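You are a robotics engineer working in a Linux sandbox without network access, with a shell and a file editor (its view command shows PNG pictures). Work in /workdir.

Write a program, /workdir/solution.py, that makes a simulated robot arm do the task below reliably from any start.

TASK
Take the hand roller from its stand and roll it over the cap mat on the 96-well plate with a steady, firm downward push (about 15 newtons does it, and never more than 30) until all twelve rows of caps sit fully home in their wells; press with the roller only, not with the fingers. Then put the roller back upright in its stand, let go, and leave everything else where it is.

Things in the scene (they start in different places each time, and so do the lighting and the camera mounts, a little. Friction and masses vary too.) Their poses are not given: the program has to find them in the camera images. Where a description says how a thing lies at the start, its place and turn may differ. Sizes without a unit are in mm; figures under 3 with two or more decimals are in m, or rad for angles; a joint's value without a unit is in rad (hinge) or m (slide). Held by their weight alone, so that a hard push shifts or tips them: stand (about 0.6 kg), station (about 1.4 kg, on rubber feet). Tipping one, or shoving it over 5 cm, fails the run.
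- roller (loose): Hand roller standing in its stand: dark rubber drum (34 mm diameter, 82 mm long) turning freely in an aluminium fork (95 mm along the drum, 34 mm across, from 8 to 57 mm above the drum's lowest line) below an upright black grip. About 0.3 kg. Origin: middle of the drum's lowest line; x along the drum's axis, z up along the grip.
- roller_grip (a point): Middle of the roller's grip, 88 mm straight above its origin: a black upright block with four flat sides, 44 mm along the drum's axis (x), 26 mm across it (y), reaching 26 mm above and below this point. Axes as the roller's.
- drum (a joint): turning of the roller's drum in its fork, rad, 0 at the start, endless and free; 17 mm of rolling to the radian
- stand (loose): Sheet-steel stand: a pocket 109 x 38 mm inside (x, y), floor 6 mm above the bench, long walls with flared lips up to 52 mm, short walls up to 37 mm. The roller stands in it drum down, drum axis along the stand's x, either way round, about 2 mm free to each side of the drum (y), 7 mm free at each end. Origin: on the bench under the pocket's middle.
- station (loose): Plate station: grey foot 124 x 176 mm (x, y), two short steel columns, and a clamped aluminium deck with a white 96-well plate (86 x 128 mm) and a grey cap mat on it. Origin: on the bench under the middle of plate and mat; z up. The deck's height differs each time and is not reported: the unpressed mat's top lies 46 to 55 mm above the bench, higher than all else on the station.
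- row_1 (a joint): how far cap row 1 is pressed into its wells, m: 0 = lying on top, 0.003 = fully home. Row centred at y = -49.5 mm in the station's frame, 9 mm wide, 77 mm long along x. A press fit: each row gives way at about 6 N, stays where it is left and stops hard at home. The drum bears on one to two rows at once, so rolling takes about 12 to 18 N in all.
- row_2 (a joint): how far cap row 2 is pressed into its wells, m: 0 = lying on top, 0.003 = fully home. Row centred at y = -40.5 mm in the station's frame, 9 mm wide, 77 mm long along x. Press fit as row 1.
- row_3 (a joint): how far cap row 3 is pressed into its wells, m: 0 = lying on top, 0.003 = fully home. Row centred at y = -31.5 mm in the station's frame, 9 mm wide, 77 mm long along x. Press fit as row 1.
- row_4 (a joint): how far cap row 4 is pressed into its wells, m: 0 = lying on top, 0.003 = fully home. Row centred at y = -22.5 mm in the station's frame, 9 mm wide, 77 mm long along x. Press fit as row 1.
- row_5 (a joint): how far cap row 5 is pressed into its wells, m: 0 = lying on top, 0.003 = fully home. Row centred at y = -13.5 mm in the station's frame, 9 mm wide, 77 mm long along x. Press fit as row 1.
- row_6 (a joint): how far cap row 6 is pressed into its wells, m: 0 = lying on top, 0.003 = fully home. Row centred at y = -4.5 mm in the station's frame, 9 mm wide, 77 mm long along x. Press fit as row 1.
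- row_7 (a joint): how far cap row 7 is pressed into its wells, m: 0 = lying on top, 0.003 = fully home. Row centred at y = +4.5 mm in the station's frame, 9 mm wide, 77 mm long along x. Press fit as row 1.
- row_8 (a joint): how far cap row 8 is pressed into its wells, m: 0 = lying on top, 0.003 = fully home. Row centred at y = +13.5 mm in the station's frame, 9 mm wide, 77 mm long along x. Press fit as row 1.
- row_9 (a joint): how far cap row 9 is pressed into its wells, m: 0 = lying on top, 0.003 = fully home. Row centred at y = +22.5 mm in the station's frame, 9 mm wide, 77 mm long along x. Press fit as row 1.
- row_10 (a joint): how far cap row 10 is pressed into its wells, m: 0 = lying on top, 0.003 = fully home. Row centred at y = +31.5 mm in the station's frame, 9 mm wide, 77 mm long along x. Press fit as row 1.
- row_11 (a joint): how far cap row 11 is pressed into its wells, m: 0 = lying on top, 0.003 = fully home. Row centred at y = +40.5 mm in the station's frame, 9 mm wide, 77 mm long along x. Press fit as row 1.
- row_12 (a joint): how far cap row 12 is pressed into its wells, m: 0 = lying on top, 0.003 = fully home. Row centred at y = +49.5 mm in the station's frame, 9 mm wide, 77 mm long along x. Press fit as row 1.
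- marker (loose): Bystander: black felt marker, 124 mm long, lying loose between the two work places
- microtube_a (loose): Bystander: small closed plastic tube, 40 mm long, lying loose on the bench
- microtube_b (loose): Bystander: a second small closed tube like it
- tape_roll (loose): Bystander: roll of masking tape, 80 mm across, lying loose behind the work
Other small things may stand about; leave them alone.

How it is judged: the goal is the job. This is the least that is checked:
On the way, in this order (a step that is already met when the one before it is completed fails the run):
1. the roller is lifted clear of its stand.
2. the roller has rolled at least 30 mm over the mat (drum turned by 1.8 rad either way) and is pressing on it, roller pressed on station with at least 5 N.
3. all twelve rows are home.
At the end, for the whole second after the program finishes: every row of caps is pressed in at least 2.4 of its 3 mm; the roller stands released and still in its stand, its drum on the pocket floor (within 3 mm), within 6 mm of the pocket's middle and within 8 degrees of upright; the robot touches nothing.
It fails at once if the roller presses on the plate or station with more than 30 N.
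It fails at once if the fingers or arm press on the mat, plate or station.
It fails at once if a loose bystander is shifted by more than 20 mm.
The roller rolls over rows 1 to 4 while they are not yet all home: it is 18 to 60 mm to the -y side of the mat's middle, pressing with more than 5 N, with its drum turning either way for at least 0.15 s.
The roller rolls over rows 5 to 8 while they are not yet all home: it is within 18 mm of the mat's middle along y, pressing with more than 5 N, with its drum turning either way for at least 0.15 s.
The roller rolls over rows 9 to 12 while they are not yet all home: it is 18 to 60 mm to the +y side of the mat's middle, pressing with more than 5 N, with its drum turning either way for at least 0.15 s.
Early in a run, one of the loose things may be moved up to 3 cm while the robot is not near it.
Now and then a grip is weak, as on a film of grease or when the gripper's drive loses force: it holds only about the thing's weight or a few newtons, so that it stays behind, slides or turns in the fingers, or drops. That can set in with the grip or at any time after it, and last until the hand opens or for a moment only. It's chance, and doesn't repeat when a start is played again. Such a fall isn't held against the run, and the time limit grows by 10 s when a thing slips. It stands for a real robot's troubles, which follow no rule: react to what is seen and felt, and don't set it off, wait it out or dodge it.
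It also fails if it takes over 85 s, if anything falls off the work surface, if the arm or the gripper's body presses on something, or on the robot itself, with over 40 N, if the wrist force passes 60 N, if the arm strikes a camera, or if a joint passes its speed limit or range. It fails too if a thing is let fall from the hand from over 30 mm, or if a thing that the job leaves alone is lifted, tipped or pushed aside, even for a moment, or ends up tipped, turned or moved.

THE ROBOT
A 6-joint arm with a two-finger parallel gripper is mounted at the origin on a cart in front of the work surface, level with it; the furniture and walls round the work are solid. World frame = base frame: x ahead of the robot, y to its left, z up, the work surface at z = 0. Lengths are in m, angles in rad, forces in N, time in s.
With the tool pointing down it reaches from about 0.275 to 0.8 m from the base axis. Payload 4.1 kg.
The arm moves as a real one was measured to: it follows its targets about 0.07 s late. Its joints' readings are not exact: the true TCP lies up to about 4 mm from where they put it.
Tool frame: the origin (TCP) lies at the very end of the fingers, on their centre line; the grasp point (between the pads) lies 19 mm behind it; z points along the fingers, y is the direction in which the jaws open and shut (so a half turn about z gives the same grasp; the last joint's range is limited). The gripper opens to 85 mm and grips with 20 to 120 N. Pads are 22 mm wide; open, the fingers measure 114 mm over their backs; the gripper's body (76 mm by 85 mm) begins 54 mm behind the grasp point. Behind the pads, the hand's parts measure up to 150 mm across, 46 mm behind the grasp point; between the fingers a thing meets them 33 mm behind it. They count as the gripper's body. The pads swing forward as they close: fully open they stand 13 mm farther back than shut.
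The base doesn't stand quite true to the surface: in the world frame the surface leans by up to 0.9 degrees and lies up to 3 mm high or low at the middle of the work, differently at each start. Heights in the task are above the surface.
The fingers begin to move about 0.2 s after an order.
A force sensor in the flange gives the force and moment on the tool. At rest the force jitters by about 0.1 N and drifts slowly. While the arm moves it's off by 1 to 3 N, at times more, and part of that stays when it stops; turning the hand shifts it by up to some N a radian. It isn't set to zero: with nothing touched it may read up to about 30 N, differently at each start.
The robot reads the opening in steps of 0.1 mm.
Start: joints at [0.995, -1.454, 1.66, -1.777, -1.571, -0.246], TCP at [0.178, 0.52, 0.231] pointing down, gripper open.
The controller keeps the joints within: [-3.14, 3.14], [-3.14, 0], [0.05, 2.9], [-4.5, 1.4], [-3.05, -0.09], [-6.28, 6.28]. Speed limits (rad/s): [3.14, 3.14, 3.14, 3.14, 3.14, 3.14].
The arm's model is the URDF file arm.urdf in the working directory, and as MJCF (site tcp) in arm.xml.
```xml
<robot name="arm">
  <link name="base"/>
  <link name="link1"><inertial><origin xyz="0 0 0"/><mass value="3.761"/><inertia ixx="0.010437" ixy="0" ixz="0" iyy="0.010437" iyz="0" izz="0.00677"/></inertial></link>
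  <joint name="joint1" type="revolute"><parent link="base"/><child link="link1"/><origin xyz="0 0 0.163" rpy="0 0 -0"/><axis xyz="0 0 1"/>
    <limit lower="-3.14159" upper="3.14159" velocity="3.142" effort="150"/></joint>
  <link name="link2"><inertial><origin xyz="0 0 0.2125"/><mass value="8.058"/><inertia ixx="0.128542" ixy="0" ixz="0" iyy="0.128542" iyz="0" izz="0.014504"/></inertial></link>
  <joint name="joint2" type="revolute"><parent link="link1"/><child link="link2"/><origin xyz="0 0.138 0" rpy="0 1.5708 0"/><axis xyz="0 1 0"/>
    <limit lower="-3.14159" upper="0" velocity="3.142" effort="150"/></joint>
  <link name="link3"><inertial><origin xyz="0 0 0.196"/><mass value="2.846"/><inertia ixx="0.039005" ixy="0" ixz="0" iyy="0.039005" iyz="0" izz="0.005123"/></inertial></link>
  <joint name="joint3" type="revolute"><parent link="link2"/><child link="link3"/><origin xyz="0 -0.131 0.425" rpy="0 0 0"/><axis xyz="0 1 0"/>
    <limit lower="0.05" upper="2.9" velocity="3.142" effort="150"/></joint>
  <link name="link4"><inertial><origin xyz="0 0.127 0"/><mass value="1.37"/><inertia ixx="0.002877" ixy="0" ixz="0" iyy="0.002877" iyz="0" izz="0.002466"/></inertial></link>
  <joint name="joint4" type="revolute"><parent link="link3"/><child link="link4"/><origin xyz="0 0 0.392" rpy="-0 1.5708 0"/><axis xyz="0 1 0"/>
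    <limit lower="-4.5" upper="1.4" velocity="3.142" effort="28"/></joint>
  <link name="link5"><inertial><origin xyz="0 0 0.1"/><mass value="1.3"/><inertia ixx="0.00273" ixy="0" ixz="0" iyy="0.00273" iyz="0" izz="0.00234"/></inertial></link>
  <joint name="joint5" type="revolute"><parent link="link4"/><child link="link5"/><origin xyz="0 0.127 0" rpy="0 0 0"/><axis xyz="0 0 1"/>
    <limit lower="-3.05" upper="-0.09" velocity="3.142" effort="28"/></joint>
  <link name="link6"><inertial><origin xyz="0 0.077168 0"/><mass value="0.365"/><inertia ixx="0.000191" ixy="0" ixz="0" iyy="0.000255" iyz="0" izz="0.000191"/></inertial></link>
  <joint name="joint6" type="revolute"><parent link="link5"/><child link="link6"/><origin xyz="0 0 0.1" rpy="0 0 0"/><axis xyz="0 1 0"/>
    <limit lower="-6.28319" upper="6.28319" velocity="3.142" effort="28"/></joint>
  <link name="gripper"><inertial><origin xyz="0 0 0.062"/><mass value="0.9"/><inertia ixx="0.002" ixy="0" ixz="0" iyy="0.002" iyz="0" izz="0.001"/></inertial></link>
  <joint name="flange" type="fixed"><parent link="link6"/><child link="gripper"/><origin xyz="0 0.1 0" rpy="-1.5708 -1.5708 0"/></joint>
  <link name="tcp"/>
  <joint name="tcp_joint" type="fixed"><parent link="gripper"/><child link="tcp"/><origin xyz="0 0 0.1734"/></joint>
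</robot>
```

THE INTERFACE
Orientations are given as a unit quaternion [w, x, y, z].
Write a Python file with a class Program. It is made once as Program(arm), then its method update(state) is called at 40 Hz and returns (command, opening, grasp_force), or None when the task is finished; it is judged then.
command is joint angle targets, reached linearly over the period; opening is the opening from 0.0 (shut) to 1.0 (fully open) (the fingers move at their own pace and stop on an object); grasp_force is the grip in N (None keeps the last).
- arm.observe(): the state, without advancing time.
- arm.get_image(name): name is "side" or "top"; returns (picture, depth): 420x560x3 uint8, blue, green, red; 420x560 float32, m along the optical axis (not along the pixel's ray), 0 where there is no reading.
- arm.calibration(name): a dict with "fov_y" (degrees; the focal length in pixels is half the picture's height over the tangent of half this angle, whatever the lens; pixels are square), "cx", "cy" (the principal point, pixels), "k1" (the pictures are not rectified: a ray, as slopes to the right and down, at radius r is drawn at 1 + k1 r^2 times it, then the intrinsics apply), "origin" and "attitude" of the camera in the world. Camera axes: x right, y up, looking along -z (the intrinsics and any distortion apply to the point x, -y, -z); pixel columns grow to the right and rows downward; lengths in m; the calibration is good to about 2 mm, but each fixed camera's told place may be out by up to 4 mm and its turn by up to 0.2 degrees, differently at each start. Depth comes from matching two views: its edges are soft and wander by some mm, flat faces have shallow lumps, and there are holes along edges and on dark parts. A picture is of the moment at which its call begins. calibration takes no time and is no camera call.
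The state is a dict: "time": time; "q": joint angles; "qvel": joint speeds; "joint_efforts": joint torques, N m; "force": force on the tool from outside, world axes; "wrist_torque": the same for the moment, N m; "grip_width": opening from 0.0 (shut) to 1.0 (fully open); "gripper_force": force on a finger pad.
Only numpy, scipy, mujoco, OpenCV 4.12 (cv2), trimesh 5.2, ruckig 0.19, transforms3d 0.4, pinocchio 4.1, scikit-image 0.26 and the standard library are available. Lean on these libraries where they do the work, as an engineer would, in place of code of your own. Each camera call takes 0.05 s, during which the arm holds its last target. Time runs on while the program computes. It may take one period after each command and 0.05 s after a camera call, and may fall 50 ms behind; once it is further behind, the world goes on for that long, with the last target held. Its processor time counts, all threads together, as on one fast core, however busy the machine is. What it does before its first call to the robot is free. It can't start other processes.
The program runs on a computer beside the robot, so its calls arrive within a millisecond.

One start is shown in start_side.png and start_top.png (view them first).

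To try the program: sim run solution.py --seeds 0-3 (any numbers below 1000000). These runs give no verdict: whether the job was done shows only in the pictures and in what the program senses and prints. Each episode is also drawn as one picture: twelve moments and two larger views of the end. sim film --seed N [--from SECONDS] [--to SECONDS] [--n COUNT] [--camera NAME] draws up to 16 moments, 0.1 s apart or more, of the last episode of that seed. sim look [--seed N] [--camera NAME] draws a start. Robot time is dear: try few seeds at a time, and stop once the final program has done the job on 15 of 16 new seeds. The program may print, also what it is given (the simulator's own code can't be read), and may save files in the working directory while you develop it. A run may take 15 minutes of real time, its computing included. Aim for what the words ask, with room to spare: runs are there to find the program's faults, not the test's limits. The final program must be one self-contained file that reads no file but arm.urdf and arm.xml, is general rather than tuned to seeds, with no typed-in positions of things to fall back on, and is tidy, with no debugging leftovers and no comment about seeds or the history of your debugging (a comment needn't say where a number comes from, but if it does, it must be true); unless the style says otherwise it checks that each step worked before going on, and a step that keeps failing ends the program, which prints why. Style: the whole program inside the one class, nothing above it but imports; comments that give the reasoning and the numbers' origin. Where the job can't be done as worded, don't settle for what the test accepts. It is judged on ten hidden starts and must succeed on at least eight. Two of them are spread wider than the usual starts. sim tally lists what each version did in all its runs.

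```bash
cd /workdir; ls -la; cat arm.xml; sim --help; nproc
```

View /workdir/start_side.png

View /workdir/start_top.png

```text
total 784
drwxr-xr-x  3 agent agent   4096 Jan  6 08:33 .
drwxr-xr-x 23 root  root    4096 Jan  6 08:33 ..
-rw-r--r--  1 agent agent   2853 Jan  1  1970 arm.urdf
-rw-r--r--  1 agent agent   1908 Jan  1  1970 arm.xml
drwxr-xr-x  2 agent agent   4096 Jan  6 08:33 pics
-rw-r--r--  1 agent agent 387550 Jan  1  1970 start_side.png
-rw-r--r--  1 agent agent 391269 Jan  1  1970 start_top.png
<mujoco model="arm">
  <compiler angle="radian" eulerseq="XYZ"/>
  <worldbody>
    <body name="link1" pos="0 0 0.163" euler="0 0 -0">
      <joint name="joint1" axis="0 0 1" range="-3.14159 3.14159" armature="2.92"/>
      <inertial pos="0 0 0" mass="3.761" fullinertia="0.010437 0.010437 0.00677 0 0 0"/>
      <body name="link2" pos="0 0.138 0" euler="0 1.5708 0">
        <joint name="joint2" axis="0 1 0" range="-3.14159 0" armature="2.92"/>
        <inertial pos="0 0 0.2125" mass="8.058" fullinertia="0.128542 0.128542 0.014504 0 0 0"/>
        <body name="link3" pos="0 -0.131 0.425" euler="0 0 0">
          <joint name="joint3" axis="0 1 0" range="0.05 2.9" armature="2.59"/>
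          <inertial pos="0 0 0.196" mass="2.846" fullinertia="0.039005 0.039005 0.005123 0 0 0"/>
          <body name="link4" pos="0 0 0.392" euler="-0 1.5708 0">
            <joint name="joint4" axis="0 1 0" range="-4.5 1.4" armature="0.302"/>
            <inertial pos="0 0.127 0" mass="1.37" fullinertia="0.002877 0.002877 0.002466 0 0 0"/>
            <body name="link5" pos="0 0.127 0" euler="0 0 0">
              <joint name="joint5" axis="0 0 1" range="-3.05 -0.09" armature="0.297"/>
              <inertial pos="0 0 0.1" mass="1.3" fullinertia="0.00273 0.00273 0.00234 0 0 0"/>
              <body name="link6" pos="0 0 0.1" euler="0 0 0">
                <joint name="joint6" axis="0 1 0" range="-6.28319 6.28319" armature="0.292"/>
                <inertial pos="0 0.077168 0" mass="0.365" fullinertia="0.000191 0.000255 0.000191 0 0 0"/>
                <body name="gripper" pos="0 0.1 0" euler="-1.5708 -1.5708 0">
                  <inertial pos="0 0 0.062" mass="0.9" diaginertia="0.002 0.002 0.001"/>
                  <site name="tcp" pos="0 0 0.1734"/>
                </body>
              </body>
            </body>
          </body>
        </body>
      </body>
    </body>
  </worldbody>
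</mujoco>usage: sim [-h] {run,look,film,tally} ...

positional arguments:
  {run,look,film,tally}

options:
  -h, --help            show this help message and exit
4
```

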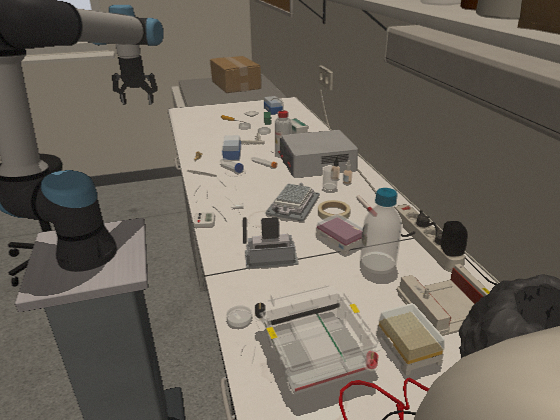

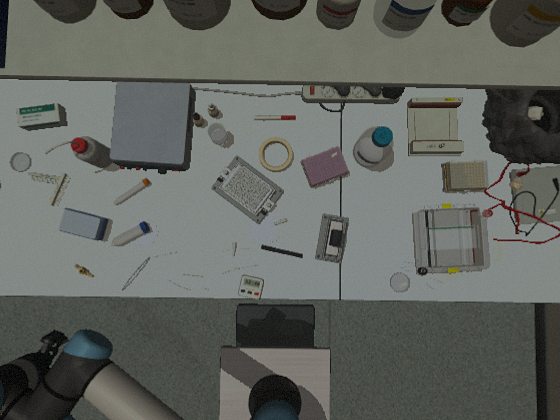

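```bash
cd /workdir; sim run --help; sim look --help; sim film --help; mkdir -p data
cat > grab.py <<'E'
import numpy as np, pickle, time, os
class Program:
    def __init__(s, arm):
        d={}
        for c in ('side','top'):
            d[c]=[arm.get_image(c) for _ in range(4)]
            d[c+'_cal']=arm.calibration(c)
        d['state']=arm.observe()
        print(d['side_cal'],d['top_cal'],d['state'])
        n=len(os.listdir('/workdir/data'))
        pickle.dump(d,open('/workdir/data/g_%d.pkl'%(time.time()*1000),'wb'))
    def update(s,st): return None
E
time sim run grab.py --seeds 0-3; ls data pics
```

```text
usage: sim run [-h] [--seeds SEEDS] [--film] program

positional arguments:
  program

options:
  -h, --help     show this help message and exit
  --seeds SEEDS
  --film
usage: sim look [-h] [--seed SEED] [--camera CAMERA]

options:
  -h, --help       show this help message and exit
  --seed SEED
  --camera CAMERA
usage: sim film [-h] [--seed SEED] [--from START] [--to STOP] [--n N]
                [--camera CAMERA]

options:
  -h, --help       show this help message and exit
  --seed SEED
  --from START
  --to STOP
  --n N
  --camera CAMERA
seed 0: ran (1.7 s)
  peaks (forces smoothed over 0.04 s; joint_speed as a share of its limit): {'wrist_N': 0.03, 'joint_speed': 0.0}
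  printed:
    {'fov_y': 49.4929837790046, 'cx': 284.20742450868386, 'cy': 206.44581557369796, 'k1': 0.0021549095235842875, 'origin': array([ 0.21347824, -1.12299293,  0.71108188]), 'attitude': array([ 0.8481453 ,  0.50731348, -0.06842764, -0.13638265])} {'fov_y': 47.8020436587282, 'cx': 282.4177964376478, 'cy': 210.83201645779192, 'k1': 0.00613238935415165, 'origin': array([ 0.46008145, -0.00354184,  1.39637937]), 'attitude': array([ 0.70791844,  0.03002239, -0.02530408, -0.70520199])} {'time': 0.4, 'q': array([ 0.994908, -1.4535  ,  1.660008, -1.777296, -1.570788, -0.246096]), 'qvel': array([ 0.00120875, -0.00024312,  0.00013663,  0.00014157,  0.00091832,
           -0.00090088]), 'joint_efforts': array([-3.53638662e-02, -2.82615946e+01, -2.26532791e+01, -2.50040098e+00,
           -2.31058422e-02, -1.74519324e-03]), 'force': array([  7.97796243,  14.7181533 , -24.44919279]), 'wrist_torque': array([ 0.35775365, -0.46218603, -0.14706525]), 'gripper_force': 0.0, 'grip_width': 1.0004918032786885}
seed 1: ran (1.7 s)
  peaks (forces smoothed over 0.04 s; joint_speed as a share of its limit): {'wrist_N': 0.02, 'joint_speed': 0.0}
  printed:
    {'fov_y': 49.4929837790046, 'cx': 284.20742450868386, 'cy': 206.44581557369796, 'k1': 0.0021549095235842875, 'origin': array([ 0.24005423, -1.11120727,  0.74526578]), 'attitude': array([ 0.8605324 ,  0.48850235, -0.06193447, -0.13043607])} {'fov_y': 47.8020436587282, 'cx': 282.4177964376478, 'cy': 210.83201645779192, 'k1': 0.00613238935415165, 'origin': array([ 0.47924716, -0.00218671,  1.39157222]), 'attitude': array([-0.70016181, -0.01168011,  0.01757237,  0.71367236])} {'time': 0.4, 'q': array([ 0.994896, -1.453488,  1.659996, -1.777308, -1.570812, -0.246108]), 'qvel': array([-1.77044942e-03,  7.33403801e-04,  4.17176929e-04, -1.68265842e-03,
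           -3.87071956e-05,  1.85493322e-04]), 'joint_efforts': array([-3.81771923e-01, -2.76831419e+01, -2.27101551e+01, -2.52939257e+00,
           -2.35611045e-02,  2.36219356e-02]), 'force': array([  2.19355501, -14.34596608,  -6.37864487]), 'wrist_torque': array([-0.16043902,  0.05975268, -0.16712929]), 'gripper_force': 0.0, 'grip_width': 1.0004918032786885}
seed 2: ran (1.7 s)
  peaks (forces smoothed over 0.04 s; joint_speed as a share of its limit): {'wrist_N': 0.03, 'joint_speed': 0.0}
  printed:
    {'fov_y': 49.4929837790046, 'cx': 284.20742450868386, 'cy': 206.44581557369796, 'k1': 0.0021549095235842875, 'origin': array([ 0.23342241, -1.1256859 ,  0.72225793]), 'attitude': array([ 0.84726867,  0.5107418 , -0.06783154, -0.12914136])} {'fov_y': 47.8020436587282, 'cx': 282.4177964376478, 'cy': 210.83201645779192, 'k1': 0.00613238935415165, 'origin': array([ 0.44274751, -0.02464335,  1.41635977]), 'attitude': array([-0.69601544, -0.03219146,  0.02238715,  0.71695539])} {'time': 0.4, 'q': array([ 0.994908, -1.453476,  1.659996, -1.777308, -1.570812, -0.246096]), 'qvel': array([-0.0023063 ,  0.00041234,  0.00067545,  0.00196536,  0.000658  ,
            0.00052772]), 'joint_efforts': array([ 4.16516052e-02, -2.83853813e+01, -2.25877987e+01, -2.50780121e+00,
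           -2.25293988e-02, -1.53390621e-02]), 'force': array([ -0.4436051 ,  -5.26461839, -21.08507618]), 'wrist_torque': array([ 0.17926938,  0.27960477, -0.07765709]), 'gripper_force': 0.0, 'grip_width': 1.0004918032786885}
seed 3: ran (1.7 s)
  peaks (forces smoothed over 0.04 s; joint_speed as a share of its limit): {'wrist_N': 0.02, 'joint_speed': 0.0}
  printed:
    {'fov_y': 49.4929837790046, 'cx': 284.20742450868386, 'cy': 206.44581557369796, 'k1': 0.0021549095235842875, 'origin': array([ 0.20215824, -1.12458357,  0.71930168]), 'attitude': array([ 0.85400774,  0.50006998, -0.08854578, -0.11296209])} {'fov_y': 47.8020436587282, 'cx': 282.4177964376478, 'cy': 210.83201645779192, 'k1': 0.00613238935415165, 'origin': array([ 0.44096332, -0.01654063,  1.40875975]), 'attitude': array([-0.70203908, -0.02997904,  0.02402788,  0.71110129])} {'time': 0.4, 'q': array([ 0.994908, -1.453512,  1.660008, -1.77732 , -1.5708  , -0.246084]), 'qvel': array([ 0.00100481, -0.00139214, -0.00159273,  0.00047418, -0.00060634,
            0.00239293]), 'joint_efforts': array([ 4.67026271e-01, -2.83942417e+01, -2.25790337e+01, -2.50020818e+00,
            2.34771830e-02,  9.06054007e-03]), 'force': array([6.98534217, 0.122764  , 1.22601902]), 'wrist_torque': array([ 0.01281501, -0.09620004, -0.04636265]), 'gripper_force': 0.0, 'grip_width': 1.0004918032786885}
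4 run
data:
g_1799224528201.pkl
g_1799224529007.pkl
g_1799224529841.pkl
g_1799224530487.pkl

pics:

real	0m35.276s
user	0m0.034s
sys	0m0.013s
```

```bash
cd /workdir; cat > common.py <<'E'
import numpy as np, pickle, glob, cv2
from scipy.spatial.transform import Rotation as Rot
def load(): return [pickle.load(open(f,'rb')) for f in sorted(glob.glob('/workdir/data/g_*.pkl'))]
def camR(cal):
    w,x,y,z=cal['attitude']; return Rot.from_quat([x,y,z,w]).as_matrix()@np.diag([1,-1,-1])
def cloud(cal,d):
    f=210/np.tan(np.radians(cal['fov_y'])/2)
    v,u=np.mgrid[:420,:560]
    a=(u-cal['cx'])/f;b=(v-cal['cy'])/f
    s=1+cal['k1']*(a*a+b*b); a/=s;b/=s
    return np.stack([a*d,b*d,d],-1)@camR(cal).T+cal['origin']
def proj(cal,P):
    f=210/np.tan(np.radians(cal['fov_y'])/2)
    c=(P-cal['origin'])@camR(cal); a=c[...,:2]/c[...,2:]
    a=a*(1+cal['k1']*(a*a).sum(-1,keepdims=True))
    return a*f+[cal['cx'],cal['cy']]
E
cat > v1.py <<'E'
from common import *
D=load()
for cam,box in (('top',(130,290,190,380)),('side',(150,310,190,380))):
  rows=[]
  for d in D[:4]:
    im,de=d[cam][0]; P=cloud(d[cam+'_cal'],de)
    z=np.clip((P[...,2]+0.01)/0.14,0,1); c=cv2.applyColorMap((z*255).astype('u1'),cv2.COLORMAP_TURBO); c[de==0]=0
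    a,b,e,f=box
    rows.append(np.hstack([cv2.resize(x[a:b,e:f],None,fx=4,fy=4,interpolation=cv2.INTER_NEAREST) for x in (im,c)]))
    dd=np.stack([x[1] for x in d[cam]]); ok=(dd>0).all(0); print(np.median(dd.std(0)[ok]), np.stack([x[0] for x in d[cam]]).astype(float).std(0).mean())
  cv2.imwrite(f'pics/{cam}a.png',np.vstack(rows[:2]));cv2.imwrite(f'pics/{cam}b.png',np.vstack(rows[2:]))
E
python3 v1.py; python3 -c "import matplotlib"
```

View /workdir/pics/topa.png

View /workdir/pics/sidea.png

```text
0.0024710135 1.8532364920751485
0.0026002198 1.8650893368225558
0.0025251948 1.8697001124407844
0.0025832707 1.893019465857413
0.002879977 1.4875031941915815
0.002835511 1.406368146956514
0.002799547 1.4464153743720654
0.0028461036 1.5359531300992768
Traceback (most recent call last):
  File "<string>", line 1, in <module>
    import matplotlib
ModuleNotFoundError: No module named 'matplotlib'
```

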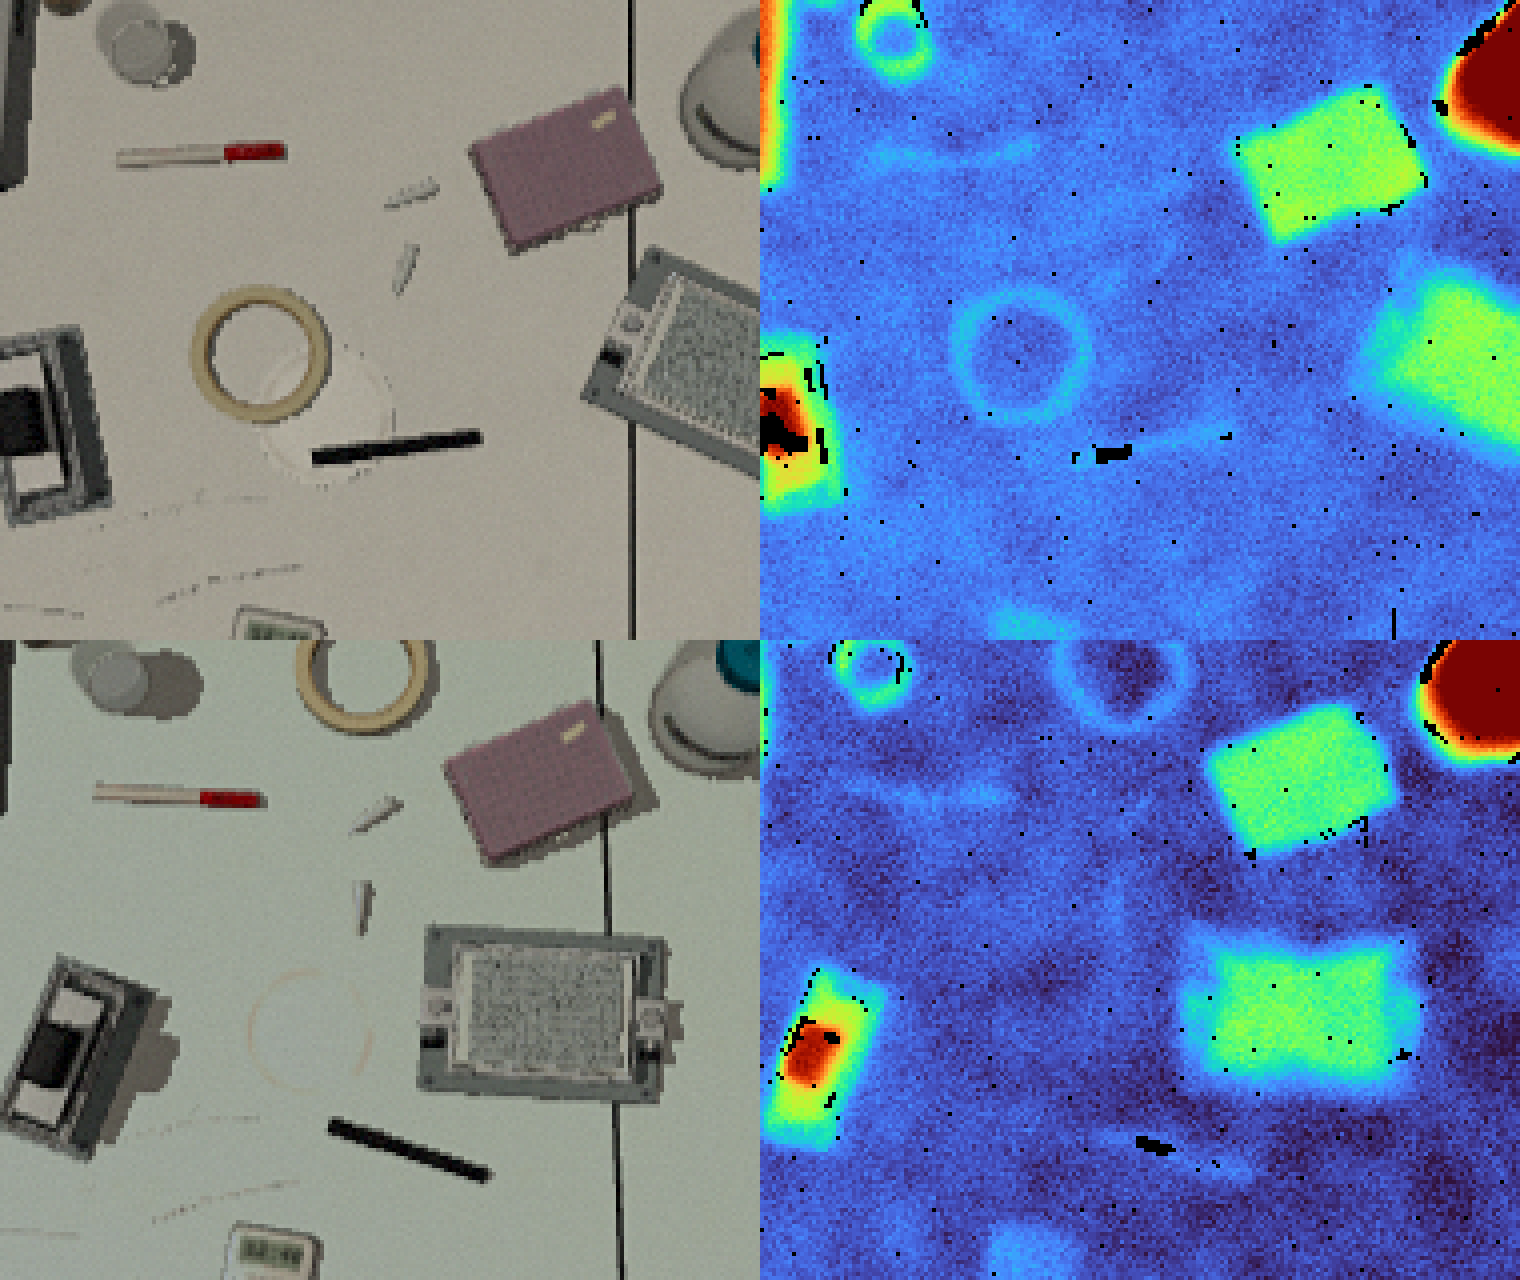

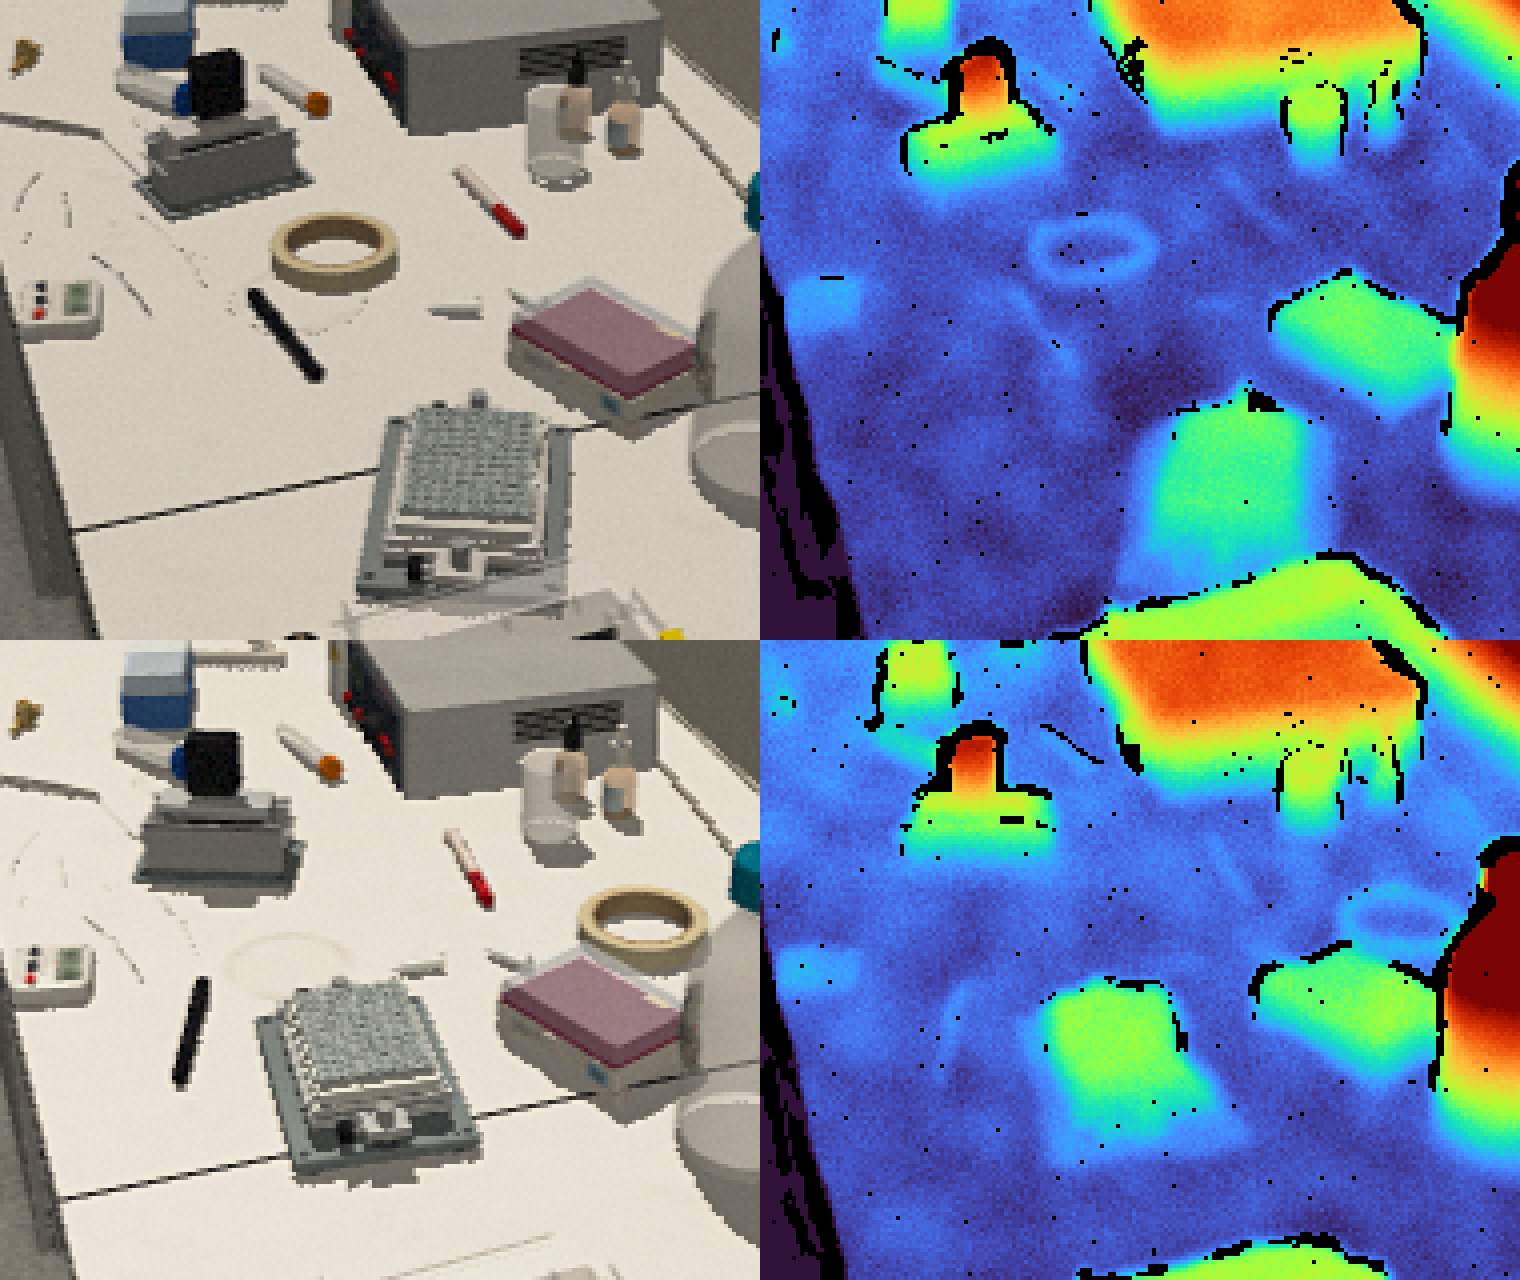

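```bash
cd /workdir; sim run grab.py --seeds 4-19 >/dev/null; sim look --seed 0 --camera foo; sim look --seed 0; ls . pics
cat > v2.py <<'E'
from common import *
D=load()
t=[cv2.resize(d['top'][0][0][110:310,150:410],None,fx=1.5,fy=1.5,interpolation=cv2.INTER_CUBIC) for d in D]
cv2.imwrite('pics/all.png',np.vstack([np.hstack(t[i:i+4]) for i in range(0,20,4)]))
E
python3 v2.py
```

View /workdir/pics/all.png

```text
picture: /workdir/pics/look_2.png
.:
arm.urdf
arm.xml
common.py
data
grab.py
pics
start_side.png
start_top.png
v1.py

pics:
look_2.png
sidea.png
sideb.png
topa.png
topb.png
refused: cameras: side, top
```

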